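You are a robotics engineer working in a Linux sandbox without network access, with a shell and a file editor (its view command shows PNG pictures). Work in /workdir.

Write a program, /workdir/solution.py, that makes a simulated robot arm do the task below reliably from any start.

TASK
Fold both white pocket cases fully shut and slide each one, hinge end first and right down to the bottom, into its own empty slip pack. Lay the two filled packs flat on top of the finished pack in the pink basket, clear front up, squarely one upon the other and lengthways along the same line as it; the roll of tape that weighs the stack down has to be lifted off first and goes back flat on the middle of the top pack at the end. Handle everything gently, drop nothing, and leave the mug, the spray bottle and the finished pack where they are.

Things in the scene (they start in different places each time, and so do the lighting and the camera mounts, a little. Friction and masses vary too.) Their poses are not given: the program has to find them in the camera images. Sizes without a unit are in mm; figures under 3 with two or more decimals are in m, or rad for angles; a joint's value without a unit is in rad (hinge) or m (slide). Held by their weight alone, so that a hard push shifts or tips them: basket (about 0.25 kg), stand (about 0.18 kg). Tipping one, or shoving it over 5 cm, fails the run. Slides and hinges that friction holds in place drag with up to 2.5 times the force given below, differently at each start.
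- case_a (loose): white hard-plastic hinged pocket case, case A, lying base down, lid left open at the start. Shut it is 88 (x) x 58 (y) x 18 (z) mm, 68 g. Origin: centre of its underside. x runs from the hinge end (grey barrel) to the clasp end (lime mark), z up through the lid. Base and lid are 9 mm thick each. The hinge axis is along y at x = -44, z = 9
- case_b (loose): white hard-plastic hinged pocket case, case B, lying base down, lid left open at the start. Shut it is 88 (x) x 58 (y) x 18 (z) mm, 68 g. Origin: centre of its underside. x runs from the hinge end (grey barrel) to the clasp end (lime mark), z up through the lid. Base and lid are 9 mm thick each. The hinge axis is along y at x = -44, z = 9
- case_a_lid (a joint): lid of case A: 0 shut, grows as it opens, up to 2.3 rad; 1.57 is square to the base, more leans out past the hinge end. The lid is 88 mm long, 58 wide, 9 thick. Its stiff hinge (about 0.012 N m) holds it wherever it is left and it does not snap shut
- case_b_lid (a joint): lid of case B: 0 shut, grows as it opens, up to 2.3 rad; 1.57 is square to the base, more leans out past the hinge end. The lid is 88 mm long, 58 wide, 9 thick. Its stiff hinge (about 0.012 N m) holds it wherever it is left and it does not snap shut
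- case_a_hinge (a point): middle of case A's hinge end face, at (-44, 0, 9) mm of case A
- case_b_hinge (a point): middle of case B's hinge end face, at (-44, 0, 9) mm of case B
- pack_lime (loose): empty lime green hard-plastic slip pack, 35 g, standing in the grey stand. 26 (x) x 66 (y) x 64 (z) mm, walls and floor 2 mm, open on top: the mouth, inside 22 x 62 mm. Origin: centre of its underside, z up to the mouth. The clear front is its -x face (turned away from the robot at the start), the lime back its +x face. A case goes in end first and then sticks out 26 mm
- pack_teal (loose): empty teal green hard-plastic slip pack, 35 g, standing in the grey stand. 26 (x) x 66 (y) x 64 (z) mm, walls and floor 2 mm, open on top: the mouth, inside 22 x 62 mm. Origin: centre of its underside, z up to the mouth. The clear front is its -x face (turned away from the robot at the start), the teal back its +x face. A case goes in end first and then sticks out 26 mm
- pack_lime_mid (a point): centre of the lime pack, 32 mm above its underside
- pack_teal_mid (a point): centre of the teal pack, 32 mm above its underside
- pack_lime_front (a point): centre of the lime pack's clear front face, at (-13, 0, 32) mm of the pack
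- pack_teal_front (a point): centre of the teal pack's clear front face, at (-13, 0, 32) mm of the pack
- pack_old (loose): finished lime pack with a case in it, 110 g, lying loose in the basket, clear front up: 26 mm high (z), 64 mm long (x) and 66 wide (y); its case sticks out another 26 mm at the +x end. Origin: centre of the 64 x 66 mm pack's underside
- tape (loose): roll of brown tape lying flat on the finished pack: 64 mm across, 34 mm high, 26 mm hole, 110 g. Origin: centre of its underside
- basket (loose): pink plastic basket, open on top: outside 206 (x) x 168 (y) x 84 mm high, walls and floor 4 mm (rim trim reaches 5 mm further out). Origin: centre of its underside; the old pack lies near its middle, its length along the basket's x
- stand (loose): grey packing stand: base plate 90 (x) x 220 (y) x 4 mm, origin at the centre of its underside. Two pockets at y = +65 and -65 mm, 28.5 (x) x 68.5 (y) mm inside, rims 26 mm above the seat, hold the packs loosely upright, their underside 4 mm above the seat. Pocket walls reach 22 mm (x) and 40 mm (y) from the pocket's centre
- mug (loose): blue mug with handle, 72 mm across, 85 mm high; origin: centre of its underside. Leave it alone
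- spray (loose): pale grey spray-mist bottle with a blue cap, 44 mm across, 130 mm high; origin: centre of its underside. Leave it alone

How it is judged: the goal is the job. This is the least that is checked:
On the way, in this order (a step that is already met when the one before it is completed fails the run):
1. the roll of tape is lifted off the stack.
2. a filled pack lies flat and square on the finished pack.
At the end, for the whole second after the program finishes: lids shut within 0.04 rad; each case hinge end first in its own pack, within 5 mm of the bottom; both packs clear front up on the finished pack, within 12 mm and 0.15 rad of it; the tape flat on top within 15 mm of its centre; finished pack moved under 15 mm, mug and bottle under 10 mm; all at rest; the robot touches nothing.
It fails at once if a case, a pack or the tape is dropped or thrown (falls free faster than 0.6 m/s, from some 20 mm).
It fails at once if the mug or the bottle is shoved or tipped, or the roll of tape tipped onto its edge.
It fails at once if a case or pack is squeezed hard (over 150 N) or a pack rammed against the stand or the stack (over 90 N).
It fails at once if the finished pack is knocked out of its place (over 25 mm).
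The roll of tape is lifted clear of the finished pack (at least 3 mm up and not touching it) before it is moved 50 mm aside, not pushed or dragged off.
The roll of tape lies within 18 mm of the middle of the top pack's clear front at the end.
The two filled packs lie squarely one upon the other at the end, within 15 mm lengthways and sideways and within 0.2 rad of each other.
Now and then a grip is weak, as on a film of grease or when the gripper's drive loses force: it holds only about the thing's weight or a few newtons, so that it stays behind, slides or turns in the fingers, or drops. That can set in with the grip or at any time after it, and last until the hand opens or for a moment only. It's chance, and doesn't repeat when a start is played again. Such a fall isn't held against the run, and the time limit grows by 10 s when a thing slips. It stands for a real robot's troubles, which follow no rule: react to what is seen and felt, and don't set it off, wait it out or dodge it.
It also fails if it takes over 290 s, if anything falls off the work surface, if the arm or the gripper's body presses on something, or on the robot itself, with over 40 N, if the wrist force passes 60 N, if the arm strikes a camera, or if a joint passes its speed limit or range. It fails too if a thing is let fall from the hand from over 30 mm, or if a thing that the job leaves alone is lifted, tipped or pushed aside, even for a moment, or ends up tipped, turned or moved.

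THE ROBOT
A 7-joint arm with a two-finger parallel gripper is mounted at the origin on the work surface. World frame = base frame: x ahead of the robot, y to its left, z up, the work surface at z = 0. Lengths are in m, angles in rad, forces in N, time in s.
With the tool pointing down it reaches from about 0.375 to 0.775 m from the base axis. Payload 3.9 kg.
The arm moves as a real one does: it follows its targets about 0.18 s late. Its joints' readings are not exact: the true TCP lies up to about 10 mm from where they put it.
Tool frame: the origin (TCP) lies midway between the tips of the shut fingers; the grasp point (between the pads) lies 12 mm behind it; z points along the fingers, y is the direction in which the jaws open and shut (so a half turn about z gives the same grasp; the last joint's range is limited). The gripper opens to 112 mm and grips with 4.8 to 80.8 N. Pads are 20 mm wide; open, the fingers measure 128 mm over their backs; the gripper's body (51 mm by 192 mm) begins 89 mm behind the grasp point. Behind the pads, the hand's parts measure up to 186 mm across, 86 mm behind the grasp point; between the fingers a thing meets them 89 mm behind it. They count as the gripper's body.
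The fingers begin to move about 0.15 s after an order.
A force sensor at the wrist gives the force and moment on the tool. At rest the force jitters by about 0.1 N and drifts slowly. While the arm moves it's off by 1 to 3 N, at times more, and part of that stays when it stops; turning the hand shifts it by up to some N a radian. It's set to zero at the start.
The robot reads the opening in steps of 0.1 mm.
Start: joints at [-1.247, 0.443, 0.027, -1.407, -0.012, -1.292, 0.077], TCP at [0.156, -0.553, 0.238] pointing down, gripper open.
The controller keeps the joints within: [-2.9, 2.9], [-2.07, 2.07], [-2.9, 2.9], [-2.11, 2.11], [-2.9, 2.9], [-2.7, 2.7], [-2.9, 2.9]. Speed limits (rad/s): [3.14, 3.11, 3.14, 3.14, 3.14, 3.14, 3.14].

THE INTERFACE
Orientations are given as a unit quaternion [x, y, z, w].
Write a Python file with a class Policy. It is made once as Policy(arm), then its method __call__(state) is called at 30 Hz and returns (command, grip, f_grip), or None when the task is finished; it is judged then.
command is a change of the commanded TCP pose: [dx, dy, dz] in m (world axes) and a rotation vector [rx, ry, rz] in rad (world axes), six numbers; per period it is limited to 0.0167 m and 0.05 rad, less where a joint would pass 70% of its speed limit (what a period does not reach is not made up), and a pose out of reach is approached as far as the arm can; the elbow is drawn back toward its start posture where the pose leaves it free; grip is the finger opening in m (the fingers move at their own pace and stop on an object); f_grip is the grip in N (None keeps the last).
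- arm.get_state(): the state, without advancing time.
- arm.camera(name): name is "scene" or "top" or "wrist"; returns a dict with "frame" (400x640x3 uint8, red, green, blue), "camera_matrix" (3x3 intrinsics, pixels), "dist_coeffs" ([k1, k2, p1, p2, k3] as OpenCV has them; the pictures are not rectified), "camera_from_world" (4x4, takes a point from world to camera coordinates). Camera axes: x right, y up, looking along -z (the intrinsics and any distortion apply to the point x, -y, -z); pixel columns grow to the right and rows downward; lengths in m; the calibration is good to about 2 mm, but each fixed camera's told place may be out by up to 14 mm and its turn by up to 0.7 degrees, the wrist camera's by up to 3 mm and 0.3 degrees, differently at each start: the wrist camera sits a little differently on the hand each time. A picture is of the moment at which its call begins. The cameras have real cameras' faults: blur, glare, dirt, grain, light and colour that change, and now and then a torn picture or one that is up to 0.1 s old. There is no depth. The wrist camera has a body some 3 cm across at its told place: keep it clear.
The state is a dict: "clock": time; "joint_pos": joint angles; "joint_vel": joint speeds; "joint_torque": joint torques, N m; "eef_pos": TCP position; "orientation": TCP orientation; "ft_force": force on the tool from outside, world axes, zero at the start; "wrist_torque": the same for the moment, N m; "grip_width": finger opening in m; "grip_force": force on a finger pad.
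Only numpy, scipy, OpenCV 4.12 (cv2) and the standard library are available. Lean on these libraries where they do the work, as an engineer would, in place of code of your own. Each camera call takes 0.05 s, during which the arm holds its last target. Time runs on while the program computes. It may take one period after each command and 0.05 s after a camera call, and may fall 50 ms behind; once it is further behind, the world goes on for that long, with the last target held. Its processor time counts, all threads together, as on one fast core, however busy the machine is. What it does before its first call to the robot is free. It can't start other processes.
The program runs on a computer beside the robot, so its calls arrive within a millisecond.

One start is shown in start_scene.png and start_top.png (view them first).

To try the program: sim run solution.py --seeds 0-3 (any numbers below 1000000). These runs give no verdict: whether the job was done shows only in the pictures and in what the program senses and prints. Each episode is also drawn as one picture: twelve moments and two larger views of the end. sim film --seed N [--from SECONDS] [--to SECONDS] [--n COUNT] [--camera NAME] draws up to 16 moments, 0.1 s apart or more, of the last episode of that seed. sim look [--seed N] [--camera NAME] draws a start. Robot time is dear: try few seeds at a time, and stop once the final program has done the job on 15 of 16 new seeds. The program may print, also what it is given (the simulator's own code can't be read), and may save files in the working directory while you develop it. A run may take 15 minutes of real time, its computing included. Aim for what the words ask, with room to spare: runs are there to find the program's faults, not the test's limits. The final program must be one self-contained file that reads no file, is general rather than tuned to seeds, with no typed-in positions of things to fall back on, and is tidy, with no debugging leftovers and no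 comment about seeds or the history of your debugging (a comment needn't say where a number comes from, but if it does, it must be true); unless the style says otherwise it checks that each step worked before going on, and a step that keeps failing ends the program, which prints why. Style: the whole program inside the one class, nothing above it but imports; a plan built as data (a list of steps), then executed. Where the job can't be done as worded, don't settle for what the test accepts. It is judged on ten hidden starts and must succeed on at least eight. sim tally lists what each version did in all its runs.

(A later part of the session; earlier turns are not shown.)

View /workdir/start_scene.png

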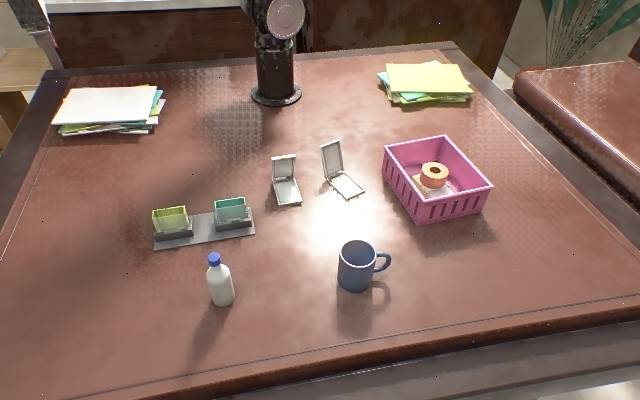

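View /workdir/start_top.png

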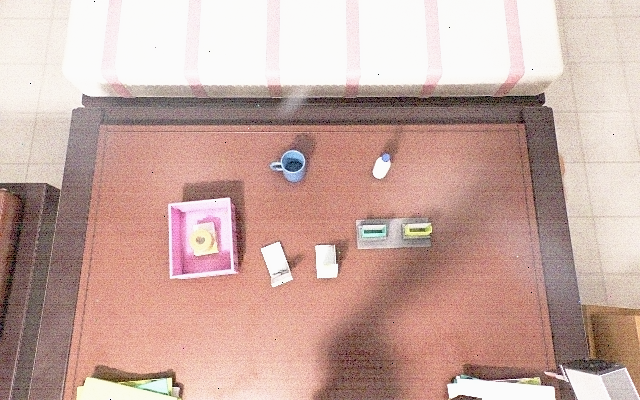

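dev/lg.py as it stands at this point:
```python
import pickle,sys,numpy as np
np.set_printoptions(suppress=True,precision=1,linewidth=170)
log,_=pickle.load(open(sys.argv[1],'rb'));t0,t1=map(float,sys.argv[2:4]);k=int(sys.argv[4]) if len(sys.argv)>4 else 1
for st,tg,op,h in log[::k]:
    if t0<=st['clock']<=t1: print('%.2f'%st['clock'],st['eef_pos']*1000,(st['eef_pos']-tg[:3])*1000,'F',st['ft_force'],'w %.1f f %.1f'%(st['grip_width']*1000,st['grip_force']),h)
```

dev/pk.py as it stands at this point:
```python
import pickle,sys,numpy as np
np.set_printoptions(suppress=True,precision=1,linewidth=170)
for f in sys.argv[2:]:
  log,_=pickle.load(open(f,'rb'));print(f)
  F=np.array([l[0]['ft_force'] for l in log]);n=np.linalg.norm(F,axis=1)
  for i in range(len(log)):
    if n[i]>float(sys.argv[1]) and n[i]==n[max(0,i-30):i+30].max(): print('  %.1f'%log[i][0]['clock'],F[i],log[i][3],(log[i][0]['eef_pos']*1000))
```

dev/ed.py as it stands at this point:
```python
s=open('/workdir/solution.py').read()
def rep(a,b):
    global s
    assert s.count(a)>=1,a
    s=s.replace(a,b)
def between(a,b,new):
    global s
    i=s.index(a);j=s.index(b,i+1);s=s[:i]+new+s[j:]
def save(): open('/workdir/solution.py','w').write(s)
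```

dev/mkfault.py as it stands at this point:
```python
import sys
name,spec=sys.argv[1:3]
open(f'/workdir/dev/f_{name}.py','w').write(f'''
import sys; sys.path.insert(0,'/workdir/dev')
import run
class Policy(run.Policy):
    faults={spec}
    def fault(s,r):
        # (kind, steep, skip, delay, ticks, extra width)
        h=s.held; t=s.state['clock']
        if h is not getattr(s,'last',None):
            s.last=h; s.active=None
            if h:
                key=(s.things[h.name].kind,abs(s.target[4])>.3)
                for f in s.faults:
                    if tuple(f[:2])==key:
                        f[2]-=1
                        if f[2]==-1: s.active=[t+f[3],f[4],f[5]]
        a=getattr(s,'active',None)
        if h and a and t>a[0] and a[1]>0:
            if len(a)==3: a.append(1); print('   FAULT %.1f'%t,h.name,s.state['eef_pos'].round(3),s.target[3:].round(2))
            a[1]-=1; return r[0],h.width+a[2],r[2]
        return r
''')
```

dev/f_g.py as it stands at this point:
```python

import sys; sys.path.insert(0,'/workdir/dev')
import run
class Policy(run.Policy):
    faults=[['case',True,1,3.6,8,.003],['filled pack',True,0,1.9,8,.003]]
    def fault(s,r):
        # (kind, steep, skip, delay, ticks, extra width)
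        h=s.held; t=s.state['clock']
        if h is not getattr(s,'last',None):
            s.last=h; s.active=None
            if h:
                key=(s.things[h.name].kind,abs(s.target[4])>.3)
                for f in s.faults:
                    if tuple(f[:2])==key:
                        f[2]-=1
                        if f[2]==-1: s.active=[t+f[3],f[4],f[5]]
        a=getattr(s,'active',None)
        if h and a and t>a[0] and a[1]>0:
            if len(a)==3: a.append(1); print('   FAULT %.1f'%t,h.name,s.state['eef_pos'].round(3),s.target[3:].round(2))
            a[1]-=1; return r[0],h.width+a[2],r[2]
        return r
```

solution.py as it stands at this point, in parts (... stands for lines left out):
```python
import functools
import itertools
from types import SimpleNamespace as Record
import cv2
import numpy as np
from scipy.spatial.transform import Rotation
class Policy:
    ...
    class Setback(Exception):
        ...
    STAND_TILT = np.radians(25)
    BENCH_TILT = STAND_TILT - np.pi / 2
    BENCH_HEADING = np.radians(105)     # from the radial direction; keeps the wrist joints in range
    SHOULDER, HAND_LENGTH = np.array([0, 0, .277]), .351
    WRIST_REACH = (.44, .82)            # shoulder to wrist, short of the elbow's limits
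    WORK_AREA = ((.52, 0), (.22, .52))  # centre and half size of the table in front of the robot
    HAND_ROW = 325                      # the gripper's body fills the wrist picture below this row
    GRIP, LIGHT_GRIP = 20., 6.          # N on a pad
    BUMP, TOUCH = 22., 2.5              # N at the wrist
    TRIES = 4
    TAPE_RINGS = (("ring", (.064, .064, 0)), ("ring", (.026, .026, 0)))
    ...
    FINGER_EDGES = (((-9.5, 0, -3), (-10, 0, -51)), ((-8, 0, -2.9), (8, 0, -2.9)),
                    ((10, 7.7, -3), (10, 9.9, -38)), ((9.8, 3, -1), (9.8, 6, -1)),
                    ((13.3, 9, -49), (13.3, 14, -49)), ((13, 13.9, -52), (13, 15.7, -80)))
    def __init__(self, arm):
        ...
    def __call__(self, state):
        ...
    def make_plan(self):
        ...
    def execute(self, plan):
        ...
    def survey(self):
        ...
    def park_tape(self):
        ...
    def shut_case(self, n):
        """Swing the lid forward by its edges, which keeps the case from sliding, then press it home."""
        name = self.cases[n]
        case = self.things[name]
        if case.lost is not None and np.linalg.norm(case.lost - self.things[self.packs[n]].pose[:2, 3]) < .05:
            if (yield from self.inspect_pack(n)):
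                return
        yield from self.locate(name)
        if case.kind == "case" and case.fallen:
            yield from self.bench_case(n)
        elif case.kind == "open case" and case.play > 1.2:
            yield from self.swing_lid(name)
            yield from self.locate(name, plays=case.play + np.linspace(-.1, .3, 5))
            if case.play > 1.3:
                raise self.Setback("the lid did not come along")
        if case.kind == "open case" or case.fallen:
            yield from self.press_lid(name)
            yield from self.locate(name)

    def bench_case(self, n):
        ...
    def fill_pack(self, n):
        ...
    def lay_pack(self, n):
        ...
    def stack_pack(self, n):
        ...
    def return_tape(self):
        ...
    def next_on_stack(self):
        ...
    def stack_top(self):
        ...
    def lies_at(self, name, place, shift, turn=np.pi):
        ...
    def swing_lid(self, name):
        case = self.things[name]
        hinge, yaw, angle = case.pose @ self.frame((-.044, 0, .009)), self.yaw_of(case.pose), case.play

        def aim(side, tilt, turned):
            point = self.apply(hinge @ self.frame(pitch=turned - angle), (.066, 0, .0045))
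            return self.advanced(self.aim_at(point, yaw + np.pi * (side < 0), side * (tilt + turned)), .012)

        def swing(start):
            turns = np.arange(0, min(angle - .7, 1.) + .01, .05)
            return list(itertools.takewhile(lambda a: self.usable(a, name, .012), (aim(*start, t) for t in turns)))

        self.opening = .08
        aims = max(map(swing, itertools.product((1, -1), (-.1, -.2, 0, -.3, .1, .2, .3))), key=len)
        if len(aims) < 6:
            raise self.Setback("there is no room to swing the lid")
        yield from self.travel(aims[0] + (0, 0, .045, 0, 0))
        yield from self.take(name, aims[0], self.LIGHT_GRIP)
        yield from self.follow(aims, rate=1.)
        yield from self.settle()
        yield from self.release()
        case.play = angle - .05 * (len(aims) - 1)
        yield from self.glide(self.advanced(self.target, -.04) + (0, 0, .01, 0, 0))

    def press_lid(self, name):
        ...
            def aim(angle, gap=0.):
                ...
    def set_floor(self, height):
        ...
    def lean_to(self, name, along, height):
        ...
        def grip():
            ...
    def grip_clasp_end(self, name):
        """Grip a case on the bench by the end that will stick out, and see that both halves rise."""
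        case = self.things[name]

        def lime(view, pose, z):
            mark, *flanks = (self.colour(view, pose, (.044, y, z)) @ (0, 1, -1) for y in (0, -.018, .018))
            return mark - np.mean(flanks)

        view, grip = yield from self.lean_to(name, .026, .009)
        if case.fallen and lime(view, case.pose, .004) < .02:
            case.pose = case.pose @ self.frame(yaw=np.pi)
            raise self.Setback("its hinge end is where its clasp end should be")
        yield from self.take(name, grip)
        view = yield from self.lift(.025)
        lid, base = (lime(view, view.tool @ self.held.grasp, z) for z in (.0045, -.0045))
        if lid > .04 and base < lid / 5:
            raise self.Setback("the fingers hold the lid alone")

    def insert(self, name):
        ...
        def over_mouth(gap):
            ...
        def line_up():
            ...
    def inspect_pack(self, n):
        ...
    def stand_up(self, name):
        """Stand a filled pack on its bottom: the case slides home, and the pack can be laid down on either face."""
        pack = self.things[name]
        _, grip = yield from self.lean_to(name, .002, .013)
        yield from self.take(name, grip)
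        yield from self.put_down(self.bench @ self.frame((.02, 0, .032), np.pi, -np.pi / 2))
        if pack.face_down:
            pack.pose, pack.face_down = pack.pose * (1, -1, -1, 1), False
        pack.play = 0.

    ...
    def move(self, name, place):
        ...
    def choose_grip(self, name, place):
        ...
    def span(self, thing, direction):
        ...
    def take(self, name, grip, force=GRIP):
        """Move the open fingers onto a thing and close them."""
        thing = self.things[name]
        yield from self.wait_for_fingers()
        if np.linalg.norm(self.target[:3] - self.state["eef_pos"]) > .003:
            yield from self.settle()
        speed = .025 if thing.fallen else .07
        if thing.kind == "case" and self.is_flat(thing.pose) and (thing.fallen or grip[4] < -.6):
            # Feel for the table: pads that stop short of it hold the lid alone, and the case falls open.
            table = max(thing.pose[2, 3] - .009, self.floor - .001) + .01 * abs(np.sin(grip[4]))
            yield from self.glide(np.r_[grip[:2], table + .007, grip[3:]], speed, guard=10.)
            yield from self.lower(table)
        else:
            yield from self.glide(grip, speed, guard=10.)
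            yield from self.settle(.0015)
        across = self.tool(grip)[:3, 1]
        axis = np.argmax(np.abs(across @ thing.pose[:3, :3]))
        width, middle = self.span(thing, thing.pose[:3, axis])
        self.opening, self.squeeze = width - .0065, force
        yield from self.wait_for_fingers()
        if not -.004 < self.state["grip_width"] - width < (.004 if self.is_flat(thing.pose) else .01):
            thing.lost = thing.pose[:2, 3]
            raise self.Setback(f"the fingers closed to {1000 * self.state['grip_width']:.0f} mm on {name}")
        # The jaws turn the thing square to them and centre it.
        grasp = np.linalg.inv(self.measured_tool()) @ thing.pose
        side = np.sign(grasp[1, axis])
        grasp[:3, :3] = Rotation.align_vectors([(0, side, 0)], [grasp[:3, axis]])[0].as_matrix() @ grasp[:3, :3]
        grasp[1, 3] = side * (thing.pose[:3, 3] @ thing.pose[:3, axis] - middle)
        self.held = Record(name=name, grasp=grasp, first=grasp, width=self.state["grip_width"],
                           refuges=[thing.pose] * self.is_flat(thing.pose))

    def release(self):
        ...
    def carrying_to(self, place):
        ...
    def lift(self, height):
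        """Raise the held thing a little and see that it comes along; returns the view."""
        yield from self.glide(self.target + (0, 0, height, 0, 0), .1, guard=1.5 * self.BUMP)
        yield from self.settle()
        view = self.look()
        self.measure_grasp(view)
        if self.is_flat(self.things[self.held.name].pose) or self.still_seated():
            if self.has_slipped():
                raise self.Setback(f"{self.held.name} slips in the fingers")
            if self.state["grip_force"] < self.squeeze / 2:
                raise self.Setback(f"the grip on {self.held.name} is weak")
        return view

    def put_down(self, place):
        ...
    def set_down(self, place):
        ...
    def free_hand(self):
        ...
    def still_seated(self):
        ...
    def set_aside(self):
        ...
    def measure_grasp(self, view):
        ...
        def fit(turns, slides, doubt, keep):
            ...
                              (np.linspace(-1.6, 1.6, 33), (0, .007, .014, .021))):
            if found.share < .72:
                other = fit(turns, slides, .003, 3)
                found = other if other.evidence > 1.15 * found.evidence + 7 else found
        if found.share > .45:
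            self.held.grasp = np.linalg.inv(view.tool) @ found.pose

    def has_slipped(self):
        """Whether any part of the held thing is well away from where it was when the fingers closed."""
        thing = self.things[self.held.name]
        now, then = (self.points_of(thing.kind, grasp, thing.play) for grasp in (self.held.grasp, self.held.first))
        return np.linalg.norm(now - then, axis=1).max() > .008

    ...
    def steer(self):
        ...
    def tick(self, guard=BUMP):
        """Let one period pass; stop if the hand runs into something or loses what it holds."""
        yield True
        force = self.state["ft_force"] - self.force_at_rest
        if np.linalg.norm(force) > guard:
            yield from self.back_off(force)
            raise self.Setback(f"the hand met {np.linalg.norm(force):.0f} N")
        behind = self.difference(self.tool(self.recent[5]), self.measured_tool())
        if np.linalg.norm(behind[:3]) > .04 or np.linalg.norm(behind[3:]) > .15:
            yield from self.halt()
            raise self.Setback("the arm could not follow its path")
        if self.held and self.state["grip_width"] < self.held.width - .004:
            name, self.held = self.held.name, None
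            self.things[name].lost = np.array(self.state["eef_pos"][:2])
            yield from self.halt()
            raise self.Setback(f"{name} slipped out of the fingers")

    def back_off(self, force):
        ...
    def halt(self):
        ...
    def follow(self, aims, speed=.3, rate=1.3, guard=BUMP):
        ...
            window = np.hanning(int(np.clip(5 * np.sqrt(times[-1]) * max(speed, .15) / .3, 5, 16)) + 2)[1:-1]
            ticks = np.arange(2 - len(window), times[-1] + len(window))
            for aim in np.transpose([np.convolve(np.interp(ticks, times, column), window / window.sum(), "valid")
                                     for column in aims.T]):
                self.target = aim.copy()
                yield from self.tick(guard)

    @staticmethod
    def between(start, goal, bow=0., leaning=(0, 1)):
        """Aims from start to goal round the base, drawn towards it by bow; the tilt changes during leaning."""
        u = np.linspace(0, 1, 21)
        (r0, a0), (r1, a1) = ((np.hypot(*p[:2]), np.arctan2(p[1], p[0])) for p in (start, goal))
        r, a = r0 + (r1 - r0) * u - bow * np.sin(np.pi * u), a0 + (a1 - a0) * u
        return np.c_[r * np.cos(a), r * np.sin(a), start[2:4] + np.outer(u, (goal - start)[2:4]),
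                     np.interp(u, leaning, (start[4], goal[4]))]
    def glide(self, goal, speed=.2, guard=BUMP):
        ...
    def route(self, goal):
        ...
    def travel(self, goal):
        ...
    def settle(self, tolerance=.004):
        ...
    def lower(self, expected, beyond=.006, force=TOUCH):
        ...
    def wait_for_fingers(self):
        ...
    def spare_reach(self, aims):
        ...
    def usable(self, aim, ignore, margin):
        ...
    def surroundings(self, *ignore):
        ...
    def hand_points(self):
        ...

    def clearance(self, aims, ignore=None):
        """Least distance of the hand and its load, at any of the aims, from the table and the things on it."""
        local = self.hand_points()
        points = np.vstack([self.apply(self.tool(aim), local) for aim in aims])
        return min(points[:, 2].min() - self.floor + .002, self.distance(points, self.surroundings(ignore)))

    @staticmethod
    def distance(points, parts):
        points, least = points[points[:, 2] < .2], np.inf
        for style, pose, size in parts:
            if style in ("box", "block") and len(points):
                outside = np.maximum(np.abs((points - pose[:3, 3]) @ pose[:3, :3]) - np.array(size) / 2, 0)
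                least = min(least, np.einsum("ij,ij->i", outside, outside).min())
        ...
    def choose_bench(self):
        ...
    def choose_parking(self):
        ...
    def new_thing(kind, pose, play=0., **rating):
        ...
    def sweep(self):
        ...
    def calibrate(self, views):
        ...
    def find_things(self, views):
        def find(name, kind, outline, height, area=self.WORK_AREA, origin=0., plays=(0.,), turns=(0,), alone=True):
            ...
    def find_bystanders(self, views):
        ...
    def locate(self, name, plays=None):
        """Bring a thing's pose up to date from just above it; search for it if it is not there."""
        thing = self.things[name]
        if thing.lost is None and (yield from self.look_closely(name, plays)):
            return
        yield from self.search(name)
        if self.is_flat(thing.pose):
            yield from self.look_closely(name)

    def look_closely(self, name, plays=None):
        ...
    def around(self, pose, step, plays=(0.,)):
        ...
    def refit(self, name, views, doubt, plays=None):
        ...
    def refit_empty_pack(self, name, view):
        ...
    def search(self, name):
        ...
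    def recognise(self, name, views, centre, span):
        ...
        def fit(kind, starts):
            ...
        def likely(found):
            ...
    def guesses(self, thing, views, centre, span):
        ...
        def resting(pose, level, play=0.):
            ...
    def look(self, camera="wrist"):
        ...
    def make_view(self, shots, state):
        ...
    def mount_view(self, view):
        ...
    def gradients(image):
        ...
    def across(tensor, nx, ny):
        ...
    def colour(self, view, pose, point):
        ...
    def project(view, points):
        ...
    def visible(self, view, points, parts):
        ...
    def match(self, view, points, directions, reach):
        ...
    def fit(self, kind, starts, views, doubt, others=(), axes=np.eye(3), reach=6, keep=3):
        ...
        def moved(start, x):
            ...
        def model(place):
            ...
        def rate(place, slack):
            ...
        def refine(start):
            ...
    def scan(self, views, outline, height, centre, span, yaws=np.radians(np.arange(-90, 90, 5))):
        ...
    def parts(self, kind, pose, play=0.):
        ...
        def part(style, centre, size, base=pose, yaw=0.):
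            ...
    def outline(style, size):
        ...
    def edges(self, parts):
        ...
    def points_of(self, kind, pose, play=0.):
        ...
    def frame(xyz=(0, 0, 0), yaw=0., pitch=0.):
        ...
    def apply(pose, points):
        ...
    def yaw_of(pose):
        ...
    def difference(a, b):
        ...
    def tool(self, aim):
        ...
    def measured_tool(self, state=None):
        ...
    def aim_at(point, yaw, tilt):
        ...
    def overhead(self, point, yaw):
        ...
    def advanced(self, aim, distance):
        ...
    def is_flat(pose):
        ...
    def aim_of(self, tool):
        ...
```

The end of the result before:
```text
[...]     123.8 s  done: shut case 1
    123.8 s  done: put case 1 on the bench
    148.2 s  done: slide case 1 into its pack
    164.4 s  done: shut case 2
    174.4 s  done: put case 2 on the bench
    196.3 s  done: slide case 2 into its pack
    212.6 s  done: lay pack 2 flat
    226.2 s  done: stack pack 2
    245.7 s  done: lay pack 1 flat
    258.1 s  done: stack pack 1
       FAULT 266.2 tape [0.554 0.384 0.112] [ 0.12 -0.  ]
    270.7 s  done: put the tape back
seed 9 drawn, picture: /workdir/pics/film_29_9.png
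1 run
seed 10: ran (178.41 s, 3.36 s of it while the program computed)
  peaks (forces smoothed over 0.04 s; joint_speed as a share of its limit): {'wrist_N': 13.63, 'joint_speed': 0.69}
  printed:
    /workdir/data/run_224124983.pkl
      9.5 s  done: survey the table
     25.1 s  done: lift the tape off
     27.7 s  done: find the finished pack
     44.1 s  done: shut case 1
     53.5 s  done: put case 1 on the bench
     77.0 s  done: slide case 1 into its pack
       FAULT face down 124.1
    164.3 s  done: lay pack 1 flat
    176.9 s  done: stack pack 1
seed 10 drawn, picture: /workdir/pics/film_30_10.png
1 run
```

```bash
cd /workdir && awk '$1>62&&$1<150 || $1>257' data/run_224125120.txt | grep -v colour | cut -c1-160; echo; python dev/lg.py data/run_224125120.pkl 266 268 3; ls data/run_224125103*; awk '$1>110' data/run_224125103.txt | grep -v colour | cut -c1-160; python dev/pk.py 18 data/run_2241*.pkl
```

View /workdir/pics/film_29_9.png

```text
67.3 inspect False ['0.51/17/0.0037', '0.76/36/0.0000']
75.6 refit case A [-1.3 -1.2  0. ] yaw -0.004 play 0.0000 share 0.70
75.6 grip case A [ 0.4475 -0.3379  0.0083 -0.4934  0.    ] 0.082
80.0 lower -0.0 None xyerr [-0.3 -0.4]
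81.6 grasp case A [ 0.5  0.3 -1.3] pitch 0.004 slipped 0 f 20.0 ['0.67/20', '0.78/29', '0.78/29']
84.4 grasp case A [ 0.6  0.6 -2.2] pitch 0.011 slipped 0 f 20.0 ['0.76/27']
86.7 lower -1.6 case A xyerr [-0.5  0.2]
90.4 lower -0.9 None xyerr [ 0.1 -0. ]
92.1 refit case A [-0.9  0.3  0. ] yaw 0.003 play 0.0000 share 0.73
97.4 refit case A [-3.  -5.5 -2. ] yaw -0.002 play 0.0000 share 0.89
103.5 refit case A [3.7 6.3 0. ] yaw 0.003 play 0.0000 share 0.70
103.5 grip case A [ 0.3876 -0.2825  0.0093 -2.0255  0.    ] 0.082
107.4 lower 0.4 None xyerr [-0.  -0.1]
108.7 grasp case A [ 0.8  0.5 -1.2] pitch 0.002 slipped 0 f 20.0 ['0.76/31']
113.7 grasp case A [ 1.7  0.2 -1.7] pitch -0.002 slipped 0 f 20.0 ['0.75/33']
115.5 lower 0.4 case A xyerr [ 0.4 -0.2]
121.8 lower -1.1 None xyerr [ 0.4 -0.4]
123.8 refit case A [-0.3  2.2  0. ] yaw 0.005 play 0.0000 share 0.79
129.2 refit case A [-3.1 -5.6 -2.1] yaw -0.002 play 0.0000 share 0.89
132.0 lower -1.3 None xyerr [0.  0.1]
133.6 grasp case A [-0.2  0.6 -0.1] pitch -0.006 slipped 0 f 20.0 ['0.84/46']
139.1 grasp case A [ 0.7  0.6 -1. ] pitch -0.002 slipped 0 f 20.0 ['0.84/34']
139.1 pack [ 1.8 -0.2  0.8] ['0.70', '0.84']
140.4 grasp case A [ 0.4  0.5 -1.6] pitch -0.013 slipped 0 f 20.0 ['0.89/38']
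140.4 pack [-0.4 -0.3  0.1] ['0.80', '0.78']
144.5 lower None case A xyerr [-0.1  0.2]
147.2 lower 1.4 case A xyerr [0. 0.]
148.2 inspect True ['0.85/44/0.0011', '0.59/19/0.0000']
258.1 refit right pack [-0.5  1.4  0. ] yaw -0.002 play -0.0004 share 0.72
260.3 refit tape [ 0.7 -0.   0. ] yaw 0.000 play 0.0000 share 0.80
260.3 grip tape [0.5206 0.4598 0.0124 0.0621 0.    ] 0.088
264.2 grasp tape [-0.3  0.4 -0.3] pitch -0.002 slipped 0 f 20.0 ['0.66/17', '0.68/18', '0.68/18']
267.1 grasp tape [-2.3  0.3 17.8] pitch 0.005 slipped 1 f 20.0 ['0.43/6', '0.46/8', '0.72/29']
268.9 lower 0.4 tape xyerr [ 1.2 -0.6]
270.7 refit tape [ 1.2 -0.7  0. ] yaw -0.000 play 0.0000 share 0.80
max |q| [1.64 1.39 0.75 2.03 0.64 2.45 2.45]

266.04 [539.5 418.3 112.3] [-18.4  44.3   0.6] F [ 0.3  0.9 -1.5] w 64.6 f 20.0 tape
266.14 [548.1 398.2 112.4] [-17.   45.6   0.7] F [-0.3  0.3 -1.5] w 64.6 f 20.0 tape
266.24 [556.2 377.3 112.4] [-15.3  45.7   0.7] F [-0.2  0.7 -1.5] w 64.6 f 20.0 tape
266.34 [563.4 356.2 112.4] [-12.9  42.3   0.7] F [-0.1  0.7 -1.9] w 64.6 f 20.0 tape
266.44 [569.8 336.  112.6] [-9.3 33.   0.9] F [-0.8 -0.9  1. ] w 67.0 f 5.1 tape
266.54 [574.7 319.2 112.8] [-5.5 20.4  1.1] F [-0.7  0.2  0.9] w 67.6 f 0.2 tape
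266.64 [577.9 307.5 112.6] [-2.4  9.2  0.9] F [-0.2  0.6 -0.4] w 67.2 f 0.2 tape
266.74 [579.3 302.5 112.5] [-1.   4.2  0.8] F [-2.1  2.7  6.3] w 64.3 f 20.0 tape
266.84 [579.7 301.  112.4] [-0.6  2.7  0.7] F [-1.7  2.7  5.2] w 64.3 f 20.0 tape
267.21 [579.8 300.3 112.5] [-1.   2.  -0.9] F [-1.4  5.3  5.9] w 64.3 f 20.0 tape
267.31 [579.8 300.3 112.5] [-2.3  1.8 -4.4] F [-1.4  5.4  5.9] w 64.3 f 20.0 tape
267.41 [579.2 299.4 112.6] [-3.   0.9 -3.8] F [-1.3  1.  -1.5] w 64.3 f 20.0 tape
267.51 [579.5 298.1 114.6] [-2.7 -0.3 -1.1] F [-0.6  0.6 -0.8] w 64.3 f 20.0 tape
267.61 [581.1 298.3 116.3] [-1.1 -0.1  1.3] F [-0.4  0.9 -0.8] w 64.3 f 20.0 tape
267.71 [582.  298.6 117.3] [-0.2  0.2  2.8] F [-0.9  0.8 -1.1] w 64.3 f 20.0 tape
267.81 [582.6 298.9 117.8] [0.4 0.5 3.8] F [-0.7  0.6 -1. ] w 64.3 f 20.0 tape
267.91 [582.7 299.  117.9] [0.5 0.5 4.3] F [-0.5  0.7 -1. ] w 64.3 f 20.0 tape
data/run_224125103.pkl
data/run_224125103.txt
121.4 refit case B [ 0.5 -1.8  0. ] yaw 0.006 play 0.0000 share 0.80
121.4 grip case B [ 0.4515 -0.2475  0.0079  0.6603  0.    ] 0.082
125.7 lower 0.3 None xyerr [-0.2  0.1]
127.2 grasp case B [0.1 0.  0.3] pitch 0.007 slipped 0 f 20.0 ['0.82/30']
131.2 grasp case B [0.5 0.2 0. ] pitch 0.003 slipped 0 f 20.0 ['0.74/34']
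133.1 lower -0.6 case B xyerr [-1.2  0.2]
max |q| [1.56 1.09 0.75 2.03 0.65 2.06 2.41]
data/run_224124983.pkl
data/run_224125103.pkl
  133.3 [-18.4  10.1  34.7] None [ 404.2 -249.6    5.8]
data/run_224125120.pkl
  86.5 [-5.7  6.6 32.8] case A [ 388.2 -283.3    5.5]
  173.6 [-3.8  4.9 16.9] case B [ 387.4 -283.7    6.9]
```

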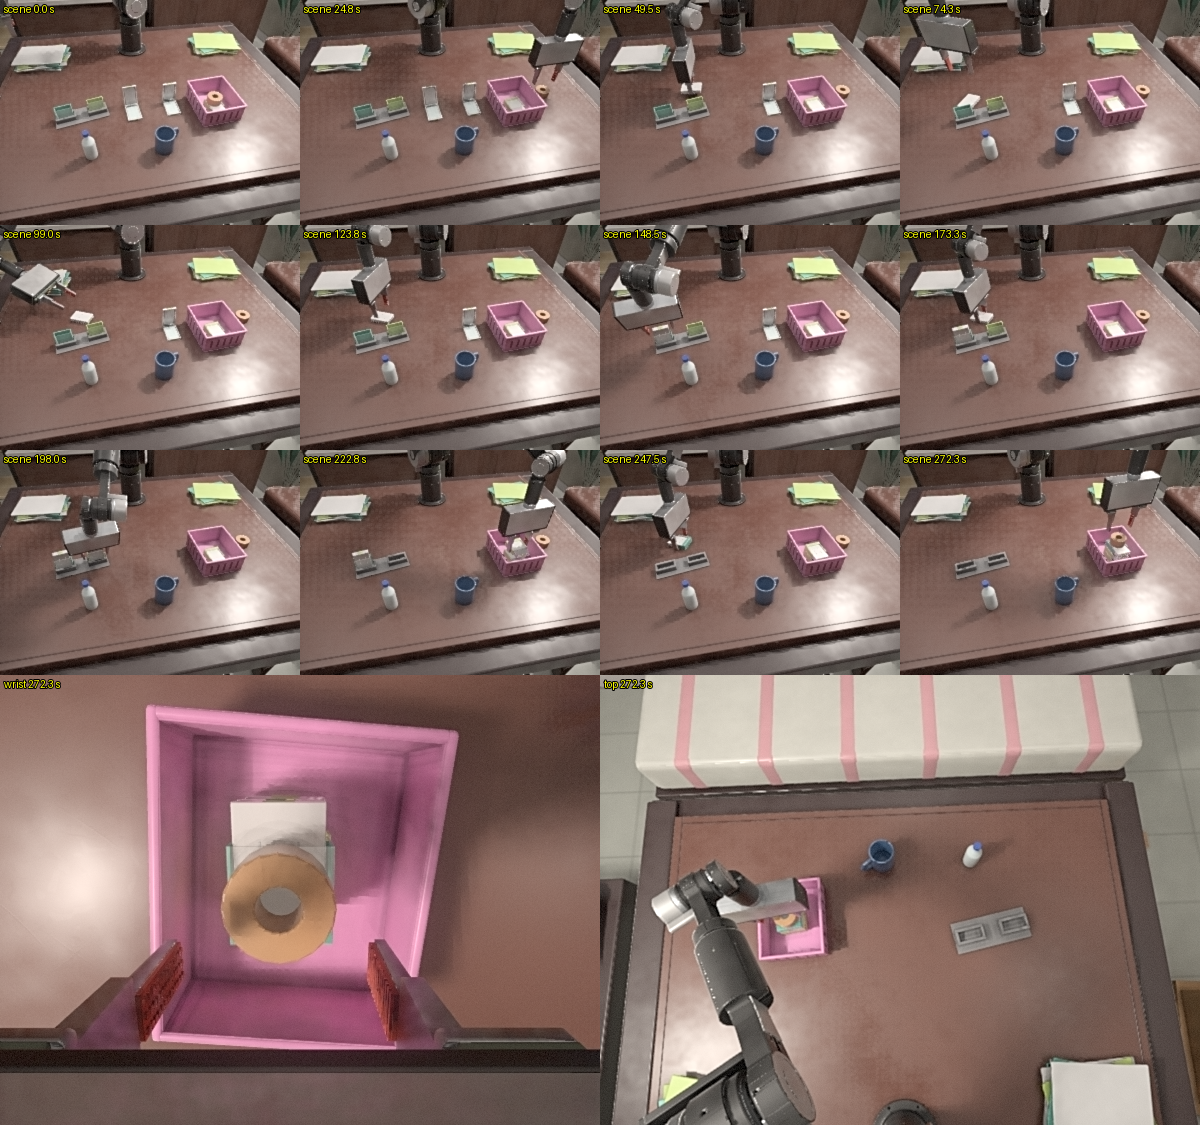

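```bash
cd /workdir && python - <<'EOF'
import sys; sys.path.insert(0,'dev')
from ed import *
between('''        case = self.things[name]

        def lime(view''','''        yield from self.take(name, grip)
        view = yield from self.lift(.025)''','''        case = self.things[name]
        view, grip = yield from self.lean_to(name, .026, .009)
        if case.fallen and self.lime(view, case.pose, .004) < .02:
            case.pose = case.pose @ self.frame(yaw=np.pi)
            raise self.Setback("its hinge end is where its clasp end should be")
''')
rep("lid, base = (lime(view,","lid, base = (self.lime(view,")
rep('''    @staticmethod
    def project(view''','''    def lime(self, view, pose, z):
        """How strongly the lime mark shows at a height on the +x end of a case."""
        mark, *flanks = (self.colour(view, pose, (.044, y, z)) @ (0, 1, -1) for y in (0, -.018, .018))
        return mark - np.mean(flanks)

    @staticmethod
    def project(view''')
rep('''        if self.is_flat(thing.pose):
            yield from self.look_closely(name)

''','''        if thing.kind == "case" and self.is_flat(thing.pose):
            yield from self.find_clasp(name)
        else:
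            yield from self.look_closely(name)

    def find_clasp(self, name):
        """Look at one end of a fallen case for the lime mark, and turn the case's pose to suit."""
        case = self.things[name]
        aim = self.overhead(case.pose[:3, 3] + (0, 0, .044), self.yaw_of(case.pose))
        case.pose = self.frame(case.pose[:3, 3], aim[3])
        self.opening = .088
        yield from self.travel(aim + np.r_[.03 * case.pose[:3, 0], 0, 0])
        yield from self.settle()
        view = self.look()
        self.refit(name, [view], (.01, .01, 0, 0, 0, .1, 0))
        if self.lime(view, case.pose, 0.) < .02:
            case.pose = case.pose @ self.frame(yaw=np.pi)

''')
rep('''            yield from self.lower(table)
        else:''','''            yield from self.lower(table)
            if not steep:
                self.target[2] += .001
                yield from self.settle(.001)
        else:''')
rep('''        speed = .025 if thing.fallen else .07
        if thing.kind == "case" and self.is_flat(thing.pose) and (thing.fallen or grip[4] < -.6):''','''        speed, steep = .025 if thing.fallen else .07, grip[4] < -.6
        if thing.kind == "case" and self.is_flat(thing.pose) and (thing.fallen or steep):''')
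rep('''        if self.held and self.state["grip_width"] < self.held.width - .004:''','''        if self.held and self.state["grip_width"] < self.held.width - .004 and self.grip_is_weak():''')
rep('''            if self.state["grip_force"] < self.squeeze / 2:''','''            if self.grip_is_weak():''')
rep('''    def has_slipped(self):''','''    def grip_is_weak(self):
        return self.state["grip_force"] < self.squeeze / 2

    def has_slipped(self):''')
save()
EOF
python dev/mkfault.py h "[['case',True,0,4.6,8,.003],['tape',False,0,3.0,8,.003]]"
python dev/mkfault.py i "[['case',True,1,3.2,8,.003],['filled pack',False,1,4.8,8,.003]]"
(sim run dev/f_g.py --seeds 11 > d.log 2>&1 &  sim run dev/f_h.py --seeds 12 > e.log 2>&1 & sim run dev/f_i.py --seeds 13 > f.log 2>&1 & wait); cat d.log e.log f.log
```

```text
seed 11: ran (285.14 s, 6.61 s of it while the program computed)
  peaks (forces smoothed over 0.04 s; joint_speed as a share of its limit): {'wrist_N': 16.18, 'joint_speed': 0.68}
  printed:
    /workdir/data/run_224339986.pkl
      9.5 s  done: survey the table
     24.6 s  done: lift the tape off
     27.0 s  done: find the finished pack
     42.5 s  done: shut case 1
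     52.4 s  done: put case 1 on the bench
     73.6 s  done: slide case 1 into its pack
     90.8 s  done: shut case 2
    100.9 s  done: put case 2 on the bench
       FAULT 111.4 case B [ 0.453 -0.26   0.179] [ 0.63 -0.48]
    112.4 s  could not slide case 2 into its pack: case B slipped out of the fingers
       recognise case B ('case', array([ 0.4521, -0.242 ,  0.0141]), 'z', array([ 0.04, -0.17,  0.98]), 'yaw -2.94 play 0.000 share 0.66 ev 92')
    137.8 s  done: shut case 2
    137.8 s  done: put case 2 on the bench
    162.4 s  done: slide case 2 into its pack
       FAULT 167.0 left pack [ 0.548 -0.191  0.078] [0.13 0.1 ]
    168.0 s  could not lay pack 2 flat: left pack slipped out of the fingers
       recognise left pack ('filled pack', array([ 0.503 , -0.2087,  0.0323]), 'z', array([-0.33, -0.04,  0.94]), 'yaw -3.05 play 0.004 share 0.73 ev 90')
    223.3 s  done: lay pack 2 flat
    237.4 s  done: stack pack 2
    256.8 s  done: lay pack 1 flat
    270.3 s  done: stack pack 1
    283.5 s  done: put the tape back
seed 11 drawn, picture: /workdir/pics/film_32_11.png
1 run
seed 12: ran (268.64 s, 7.74 s of it while the program computed)
  peaks (forces smoothed over 0.04 s; joint_speed as a share of its limit): {'wrist_N': 13.19, 'joint_speed': 0.68}
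  printed:
    /workdir/data/run_224340175.pkl
      9.5 s  done: survey the table
       FAULT 19.2 tape [0.564 0.45  0.11 ] [-0.08  0.  ]
     20.2 s  could not lift the tape off: tape slipped out of the fingers
       recognise tape ('tape', array([0.5676, 0.5222, 0.0229]), 'z', array([0., 0., 1.]), 'yaw 2.88 play 0.000 share 0.85 ev 92')
     28.8 s  done: lift the tape off
     31.4 s  done: find the finished pack
     46.5 s  done: shut case 1
     56.1 s  done: put case 1 on the bench
       FAULT 67.6 case B [ 0.525 -0.329  0.184] [0.07 0.31]
     68.6 s  could not slide case 1 into its pack: case B slipped out of the fingers
       recognise case B ('case', array([ 0.5764, -0.3488,  0.0552]), 'z', array([ 1.  ,  0.  , -0.03]), 'yaw -3.14 play 0.000 share 0.56 ev 40')
     74.7 s  could not shut case 1: there is no way to grip case B as it lies
       recognise case B ('open case', array([ 0.5702, -0.3398,  0.0058]), 'z', array([0., 0., 1.]), 'yaw -1.61 play 0.168 share 0.70 ev 92')
     86.1 s  could not shut case 1: the lid did not go right down
       recognise case B ('case', array([ 0.6907, -0.3444,  0.0148]), 'z', array([0., 0., 1.]), 'yaw -0.02 play 0.000 share 0.74 ev 77')
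    118.0 s  done: shut case 1
    118.0 s  done: put case 1 on the bench
    140.5 s  done: slide case 1 into its pack
    157.9 s  done: shut case 2
    167.4 s  done: put case 2 on the bench
    190.3 s  done: slide case 2 into its pack
    205.8 s  done: lay pack 2 flat
    219.2 s  done: stack pack 2
    239.7 s  done: lay pack 1 flat
    252.3 s  done: stack pack 1
    267.0 s  done: put the tape back
seed 12 drawn, picture: /workdir/pics/film_34_12.png
1 run
seed 13: ran (290.29 s, 15.51 s of it while the program computed)
  peaks (forces smoothed over 0.04 s; joint_speed as a share of its limit): {'wrist_N': 19.96, 'joint_speed': 0.68}
  printed:
    /workdir/data/run_224340065.pkl
      9.5 s  done: survey the table
     24.6 s  done: lift the tape off
     27.0 s  done: find the finished pack
     43.2 s  done: shut case 1
     52.6 s  done: put case 1 on the bench
     76.2 s  done: slide case 1 into its pack
     92.7 s  done: shut case 2
    101.9 s  done: put case 2 on the bench
       FAULT 112.6 case A [ 0.424 -0.265  0.181] [ 0.99 -0.8 ]
    113.6 s  could not slide case 2 into its pack: case A slipped out of the fingers
       recognise case A ('case', array([ 0.4546, -0.249 ,  0.0153]), 'z', array([0., 0., 1.]), 'yaw -1.99 play 0.000 share 0.68 ev 89')
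    139.6 s  done: shut case 2
    139.6 s  done: put case 2 on the bench
    164.4 s  done: slide case 2 into its pack
    180.7 s  done: lay pack 2 flat
    193.6 s  done: stack pack 2
    213.8 s  done: lay pack 1 flat
       FAULT 221.2 right pack [0.598 0.184 0.11 ] [-0.37  0.01]
    222.2 s  could not stack pack 1: right pack slipped out of the fingers
       recognise right pack None
       recognise right pack ('filled pack', array([0.5713, 0.3708, 0.0193]), 'z', array([0., 0., 1.]), 'yaw -0.05 play 0.010 share 0.58 ev 17')
    242.3 s  could not lay pack 1 flat: there is no way to grip right pack as it lies
       recognise right pack None
       recognise right pack None
    261.4 s  could not lay pack 1 flat: right pack is nowhere to be seen
       recognise right pack None
       recognise right pack ('filled pack', array([0.5712, 0.3709, 0.0193]), 'z', array([0., 0., 1.]), 'yaw -0.05 play 0.010 share 0.56 ev 17')
    283.3 s  could not lay pack 1 flat: there is no way to grip right pack as it lies
    287.7 s  could not lay pack 1 flat: there is no way to grip right pack as it lies
    Giving up: failed 4 times to lay pack 1 flat.
seed 13 drawn, picture: /workdir/pics/film_33_13.png
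1 run
```

View /workdir/pics/film_33_13.png

View /workdir/pics/film_34_12.png

```bash
cd /workdir && awk '$1>165&&$1<225' data/run_224339986.txt | grep -v colour | cut -c1-160; sim film --seed 12 --from 67 --to 92 --n 12 --camera wrist
```

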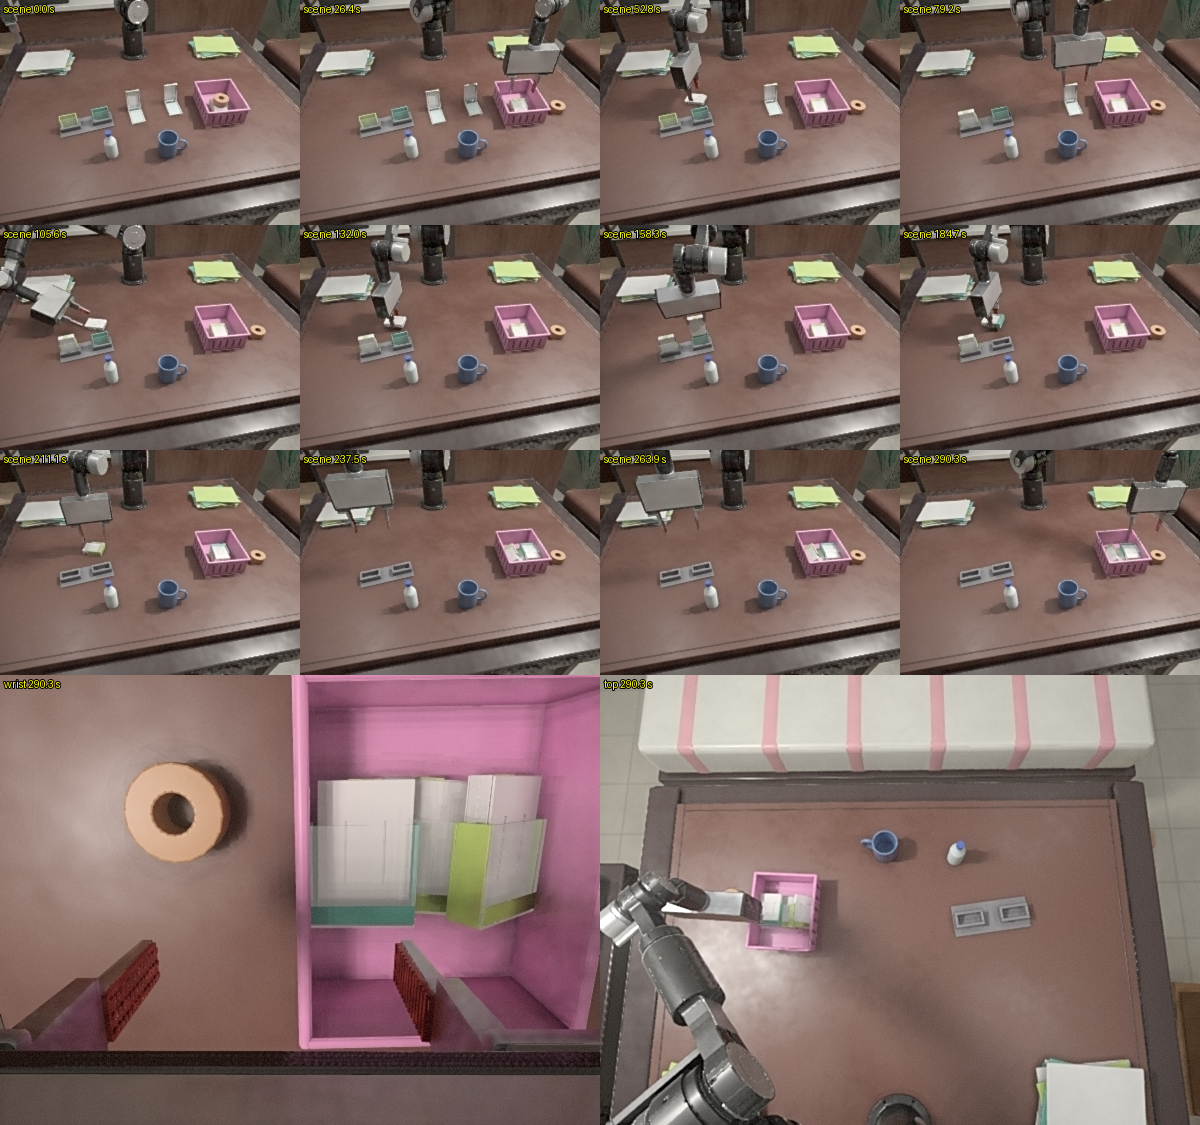

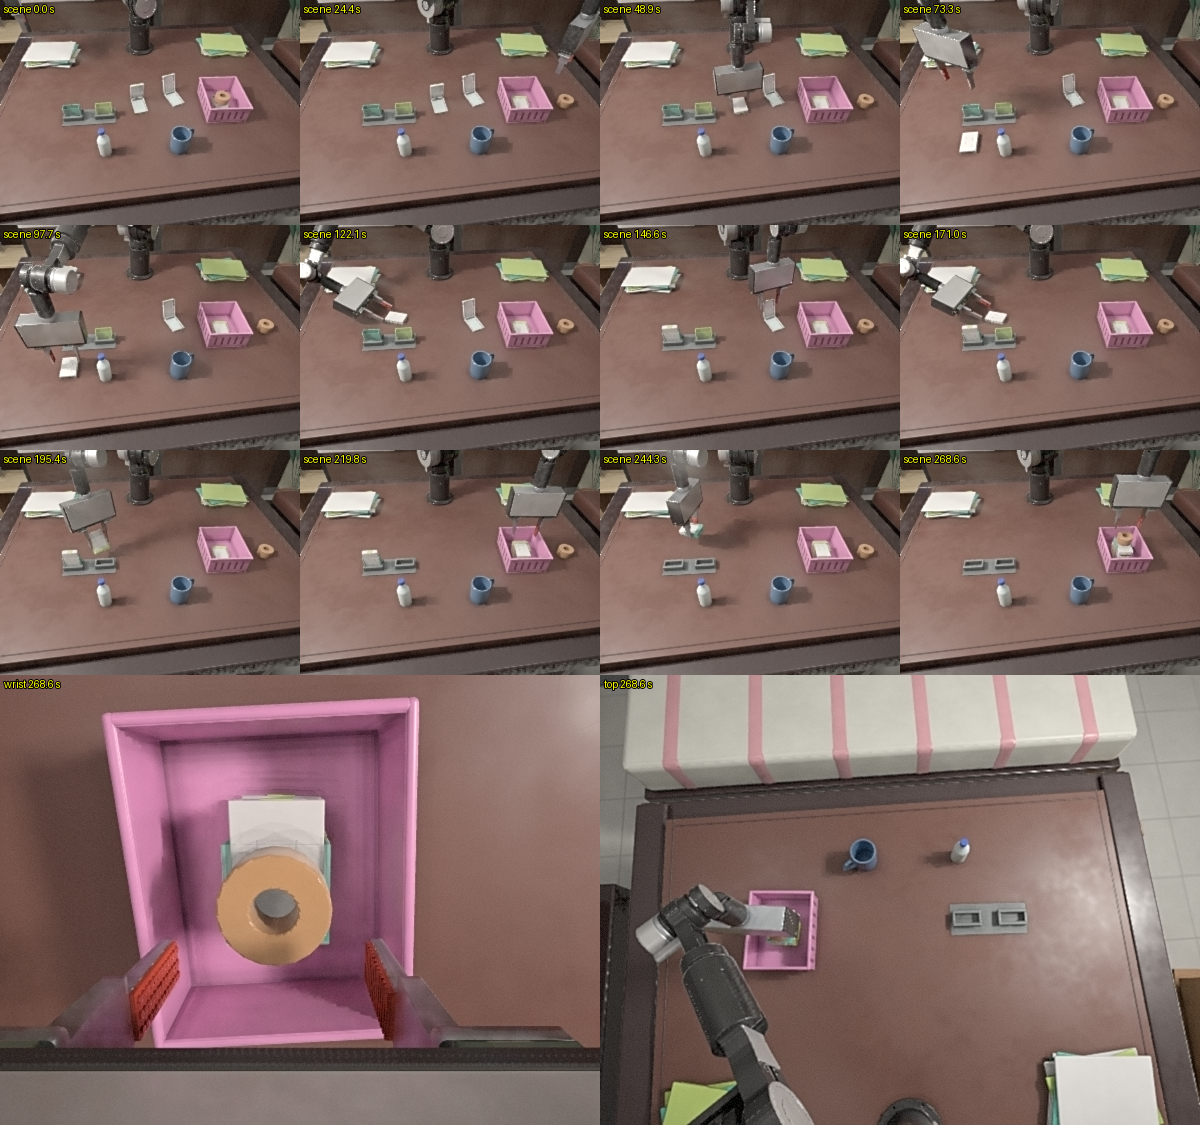

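```text
166.3 grasp left pack [ 0.9  0.  -0.4] pitch 0.008 slipped 0 f 20.0 ['0.79/32']
173.9 grip left pack [ 0.5048 -0.2085  0.0256  0.0919 -0.2618] 0.09
183.9 grasp left pack [ 0.6  0.2 -1.8] pitch 0.070 slipped 0 f 20.0 ['0.60/19', '0.85/33']
185.9 grasp left pack [ 1.   0.1 -1.8] pitch 0.064 slipped 0 f 20.0 ['0.77/26']
188.1 lower 0.5 left pack xyerr [-1.1  0.5]
193.0 refit left pack [0.8 0.7 0. ] yaw 0.021 play 0.0041 share 0.77
198.8 refit left pack [-3.7 -7.  -1.1] yaw -0.019 play 0.0041 share 0.68
202.5 grasp left pack [-0.1  0.4  0. ] pitch 0.004 slipped 0 f 20.0 ['0.62/25', '0.62/25', '0.62/25']
205.9 grasp left pack [ 0.1  0.5 -0.4] pitch 0.018 slipped 0 f 20.0 ['0.73/24']
207.5 lower 1.7 left pack xyerr [ 0.1 -0.1]
208.3 grip left pack [ 0.3998 -0.2756  0.0342  1.1926  0.4363] 0.09
212.5 grasp left pack [-1.7  0.1 -0.1] pitch -0.009 slipped 0 f 20.0 ['0.63/17', '0.77/24', '0.77/24']
215.1 grasp left pack [-1.3  0.5 -0.3] pitch 0.001 slipped 0 f 20.0 ['0.68/22', '0.69/24', '0.69/24']
217.9 lower -0.8 left pack xyerr [ 0.2 -0.5]
223.3 refit left pack [3.3 8.2 0. ] yaw -0.003 play 0.0003 share 0.72
223.3 grip left pack [ 0.4081 -0.2547  0.0079 -1.9523  0.    ] 0.09
picture: /workdir/pics/part_2_12.png
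```

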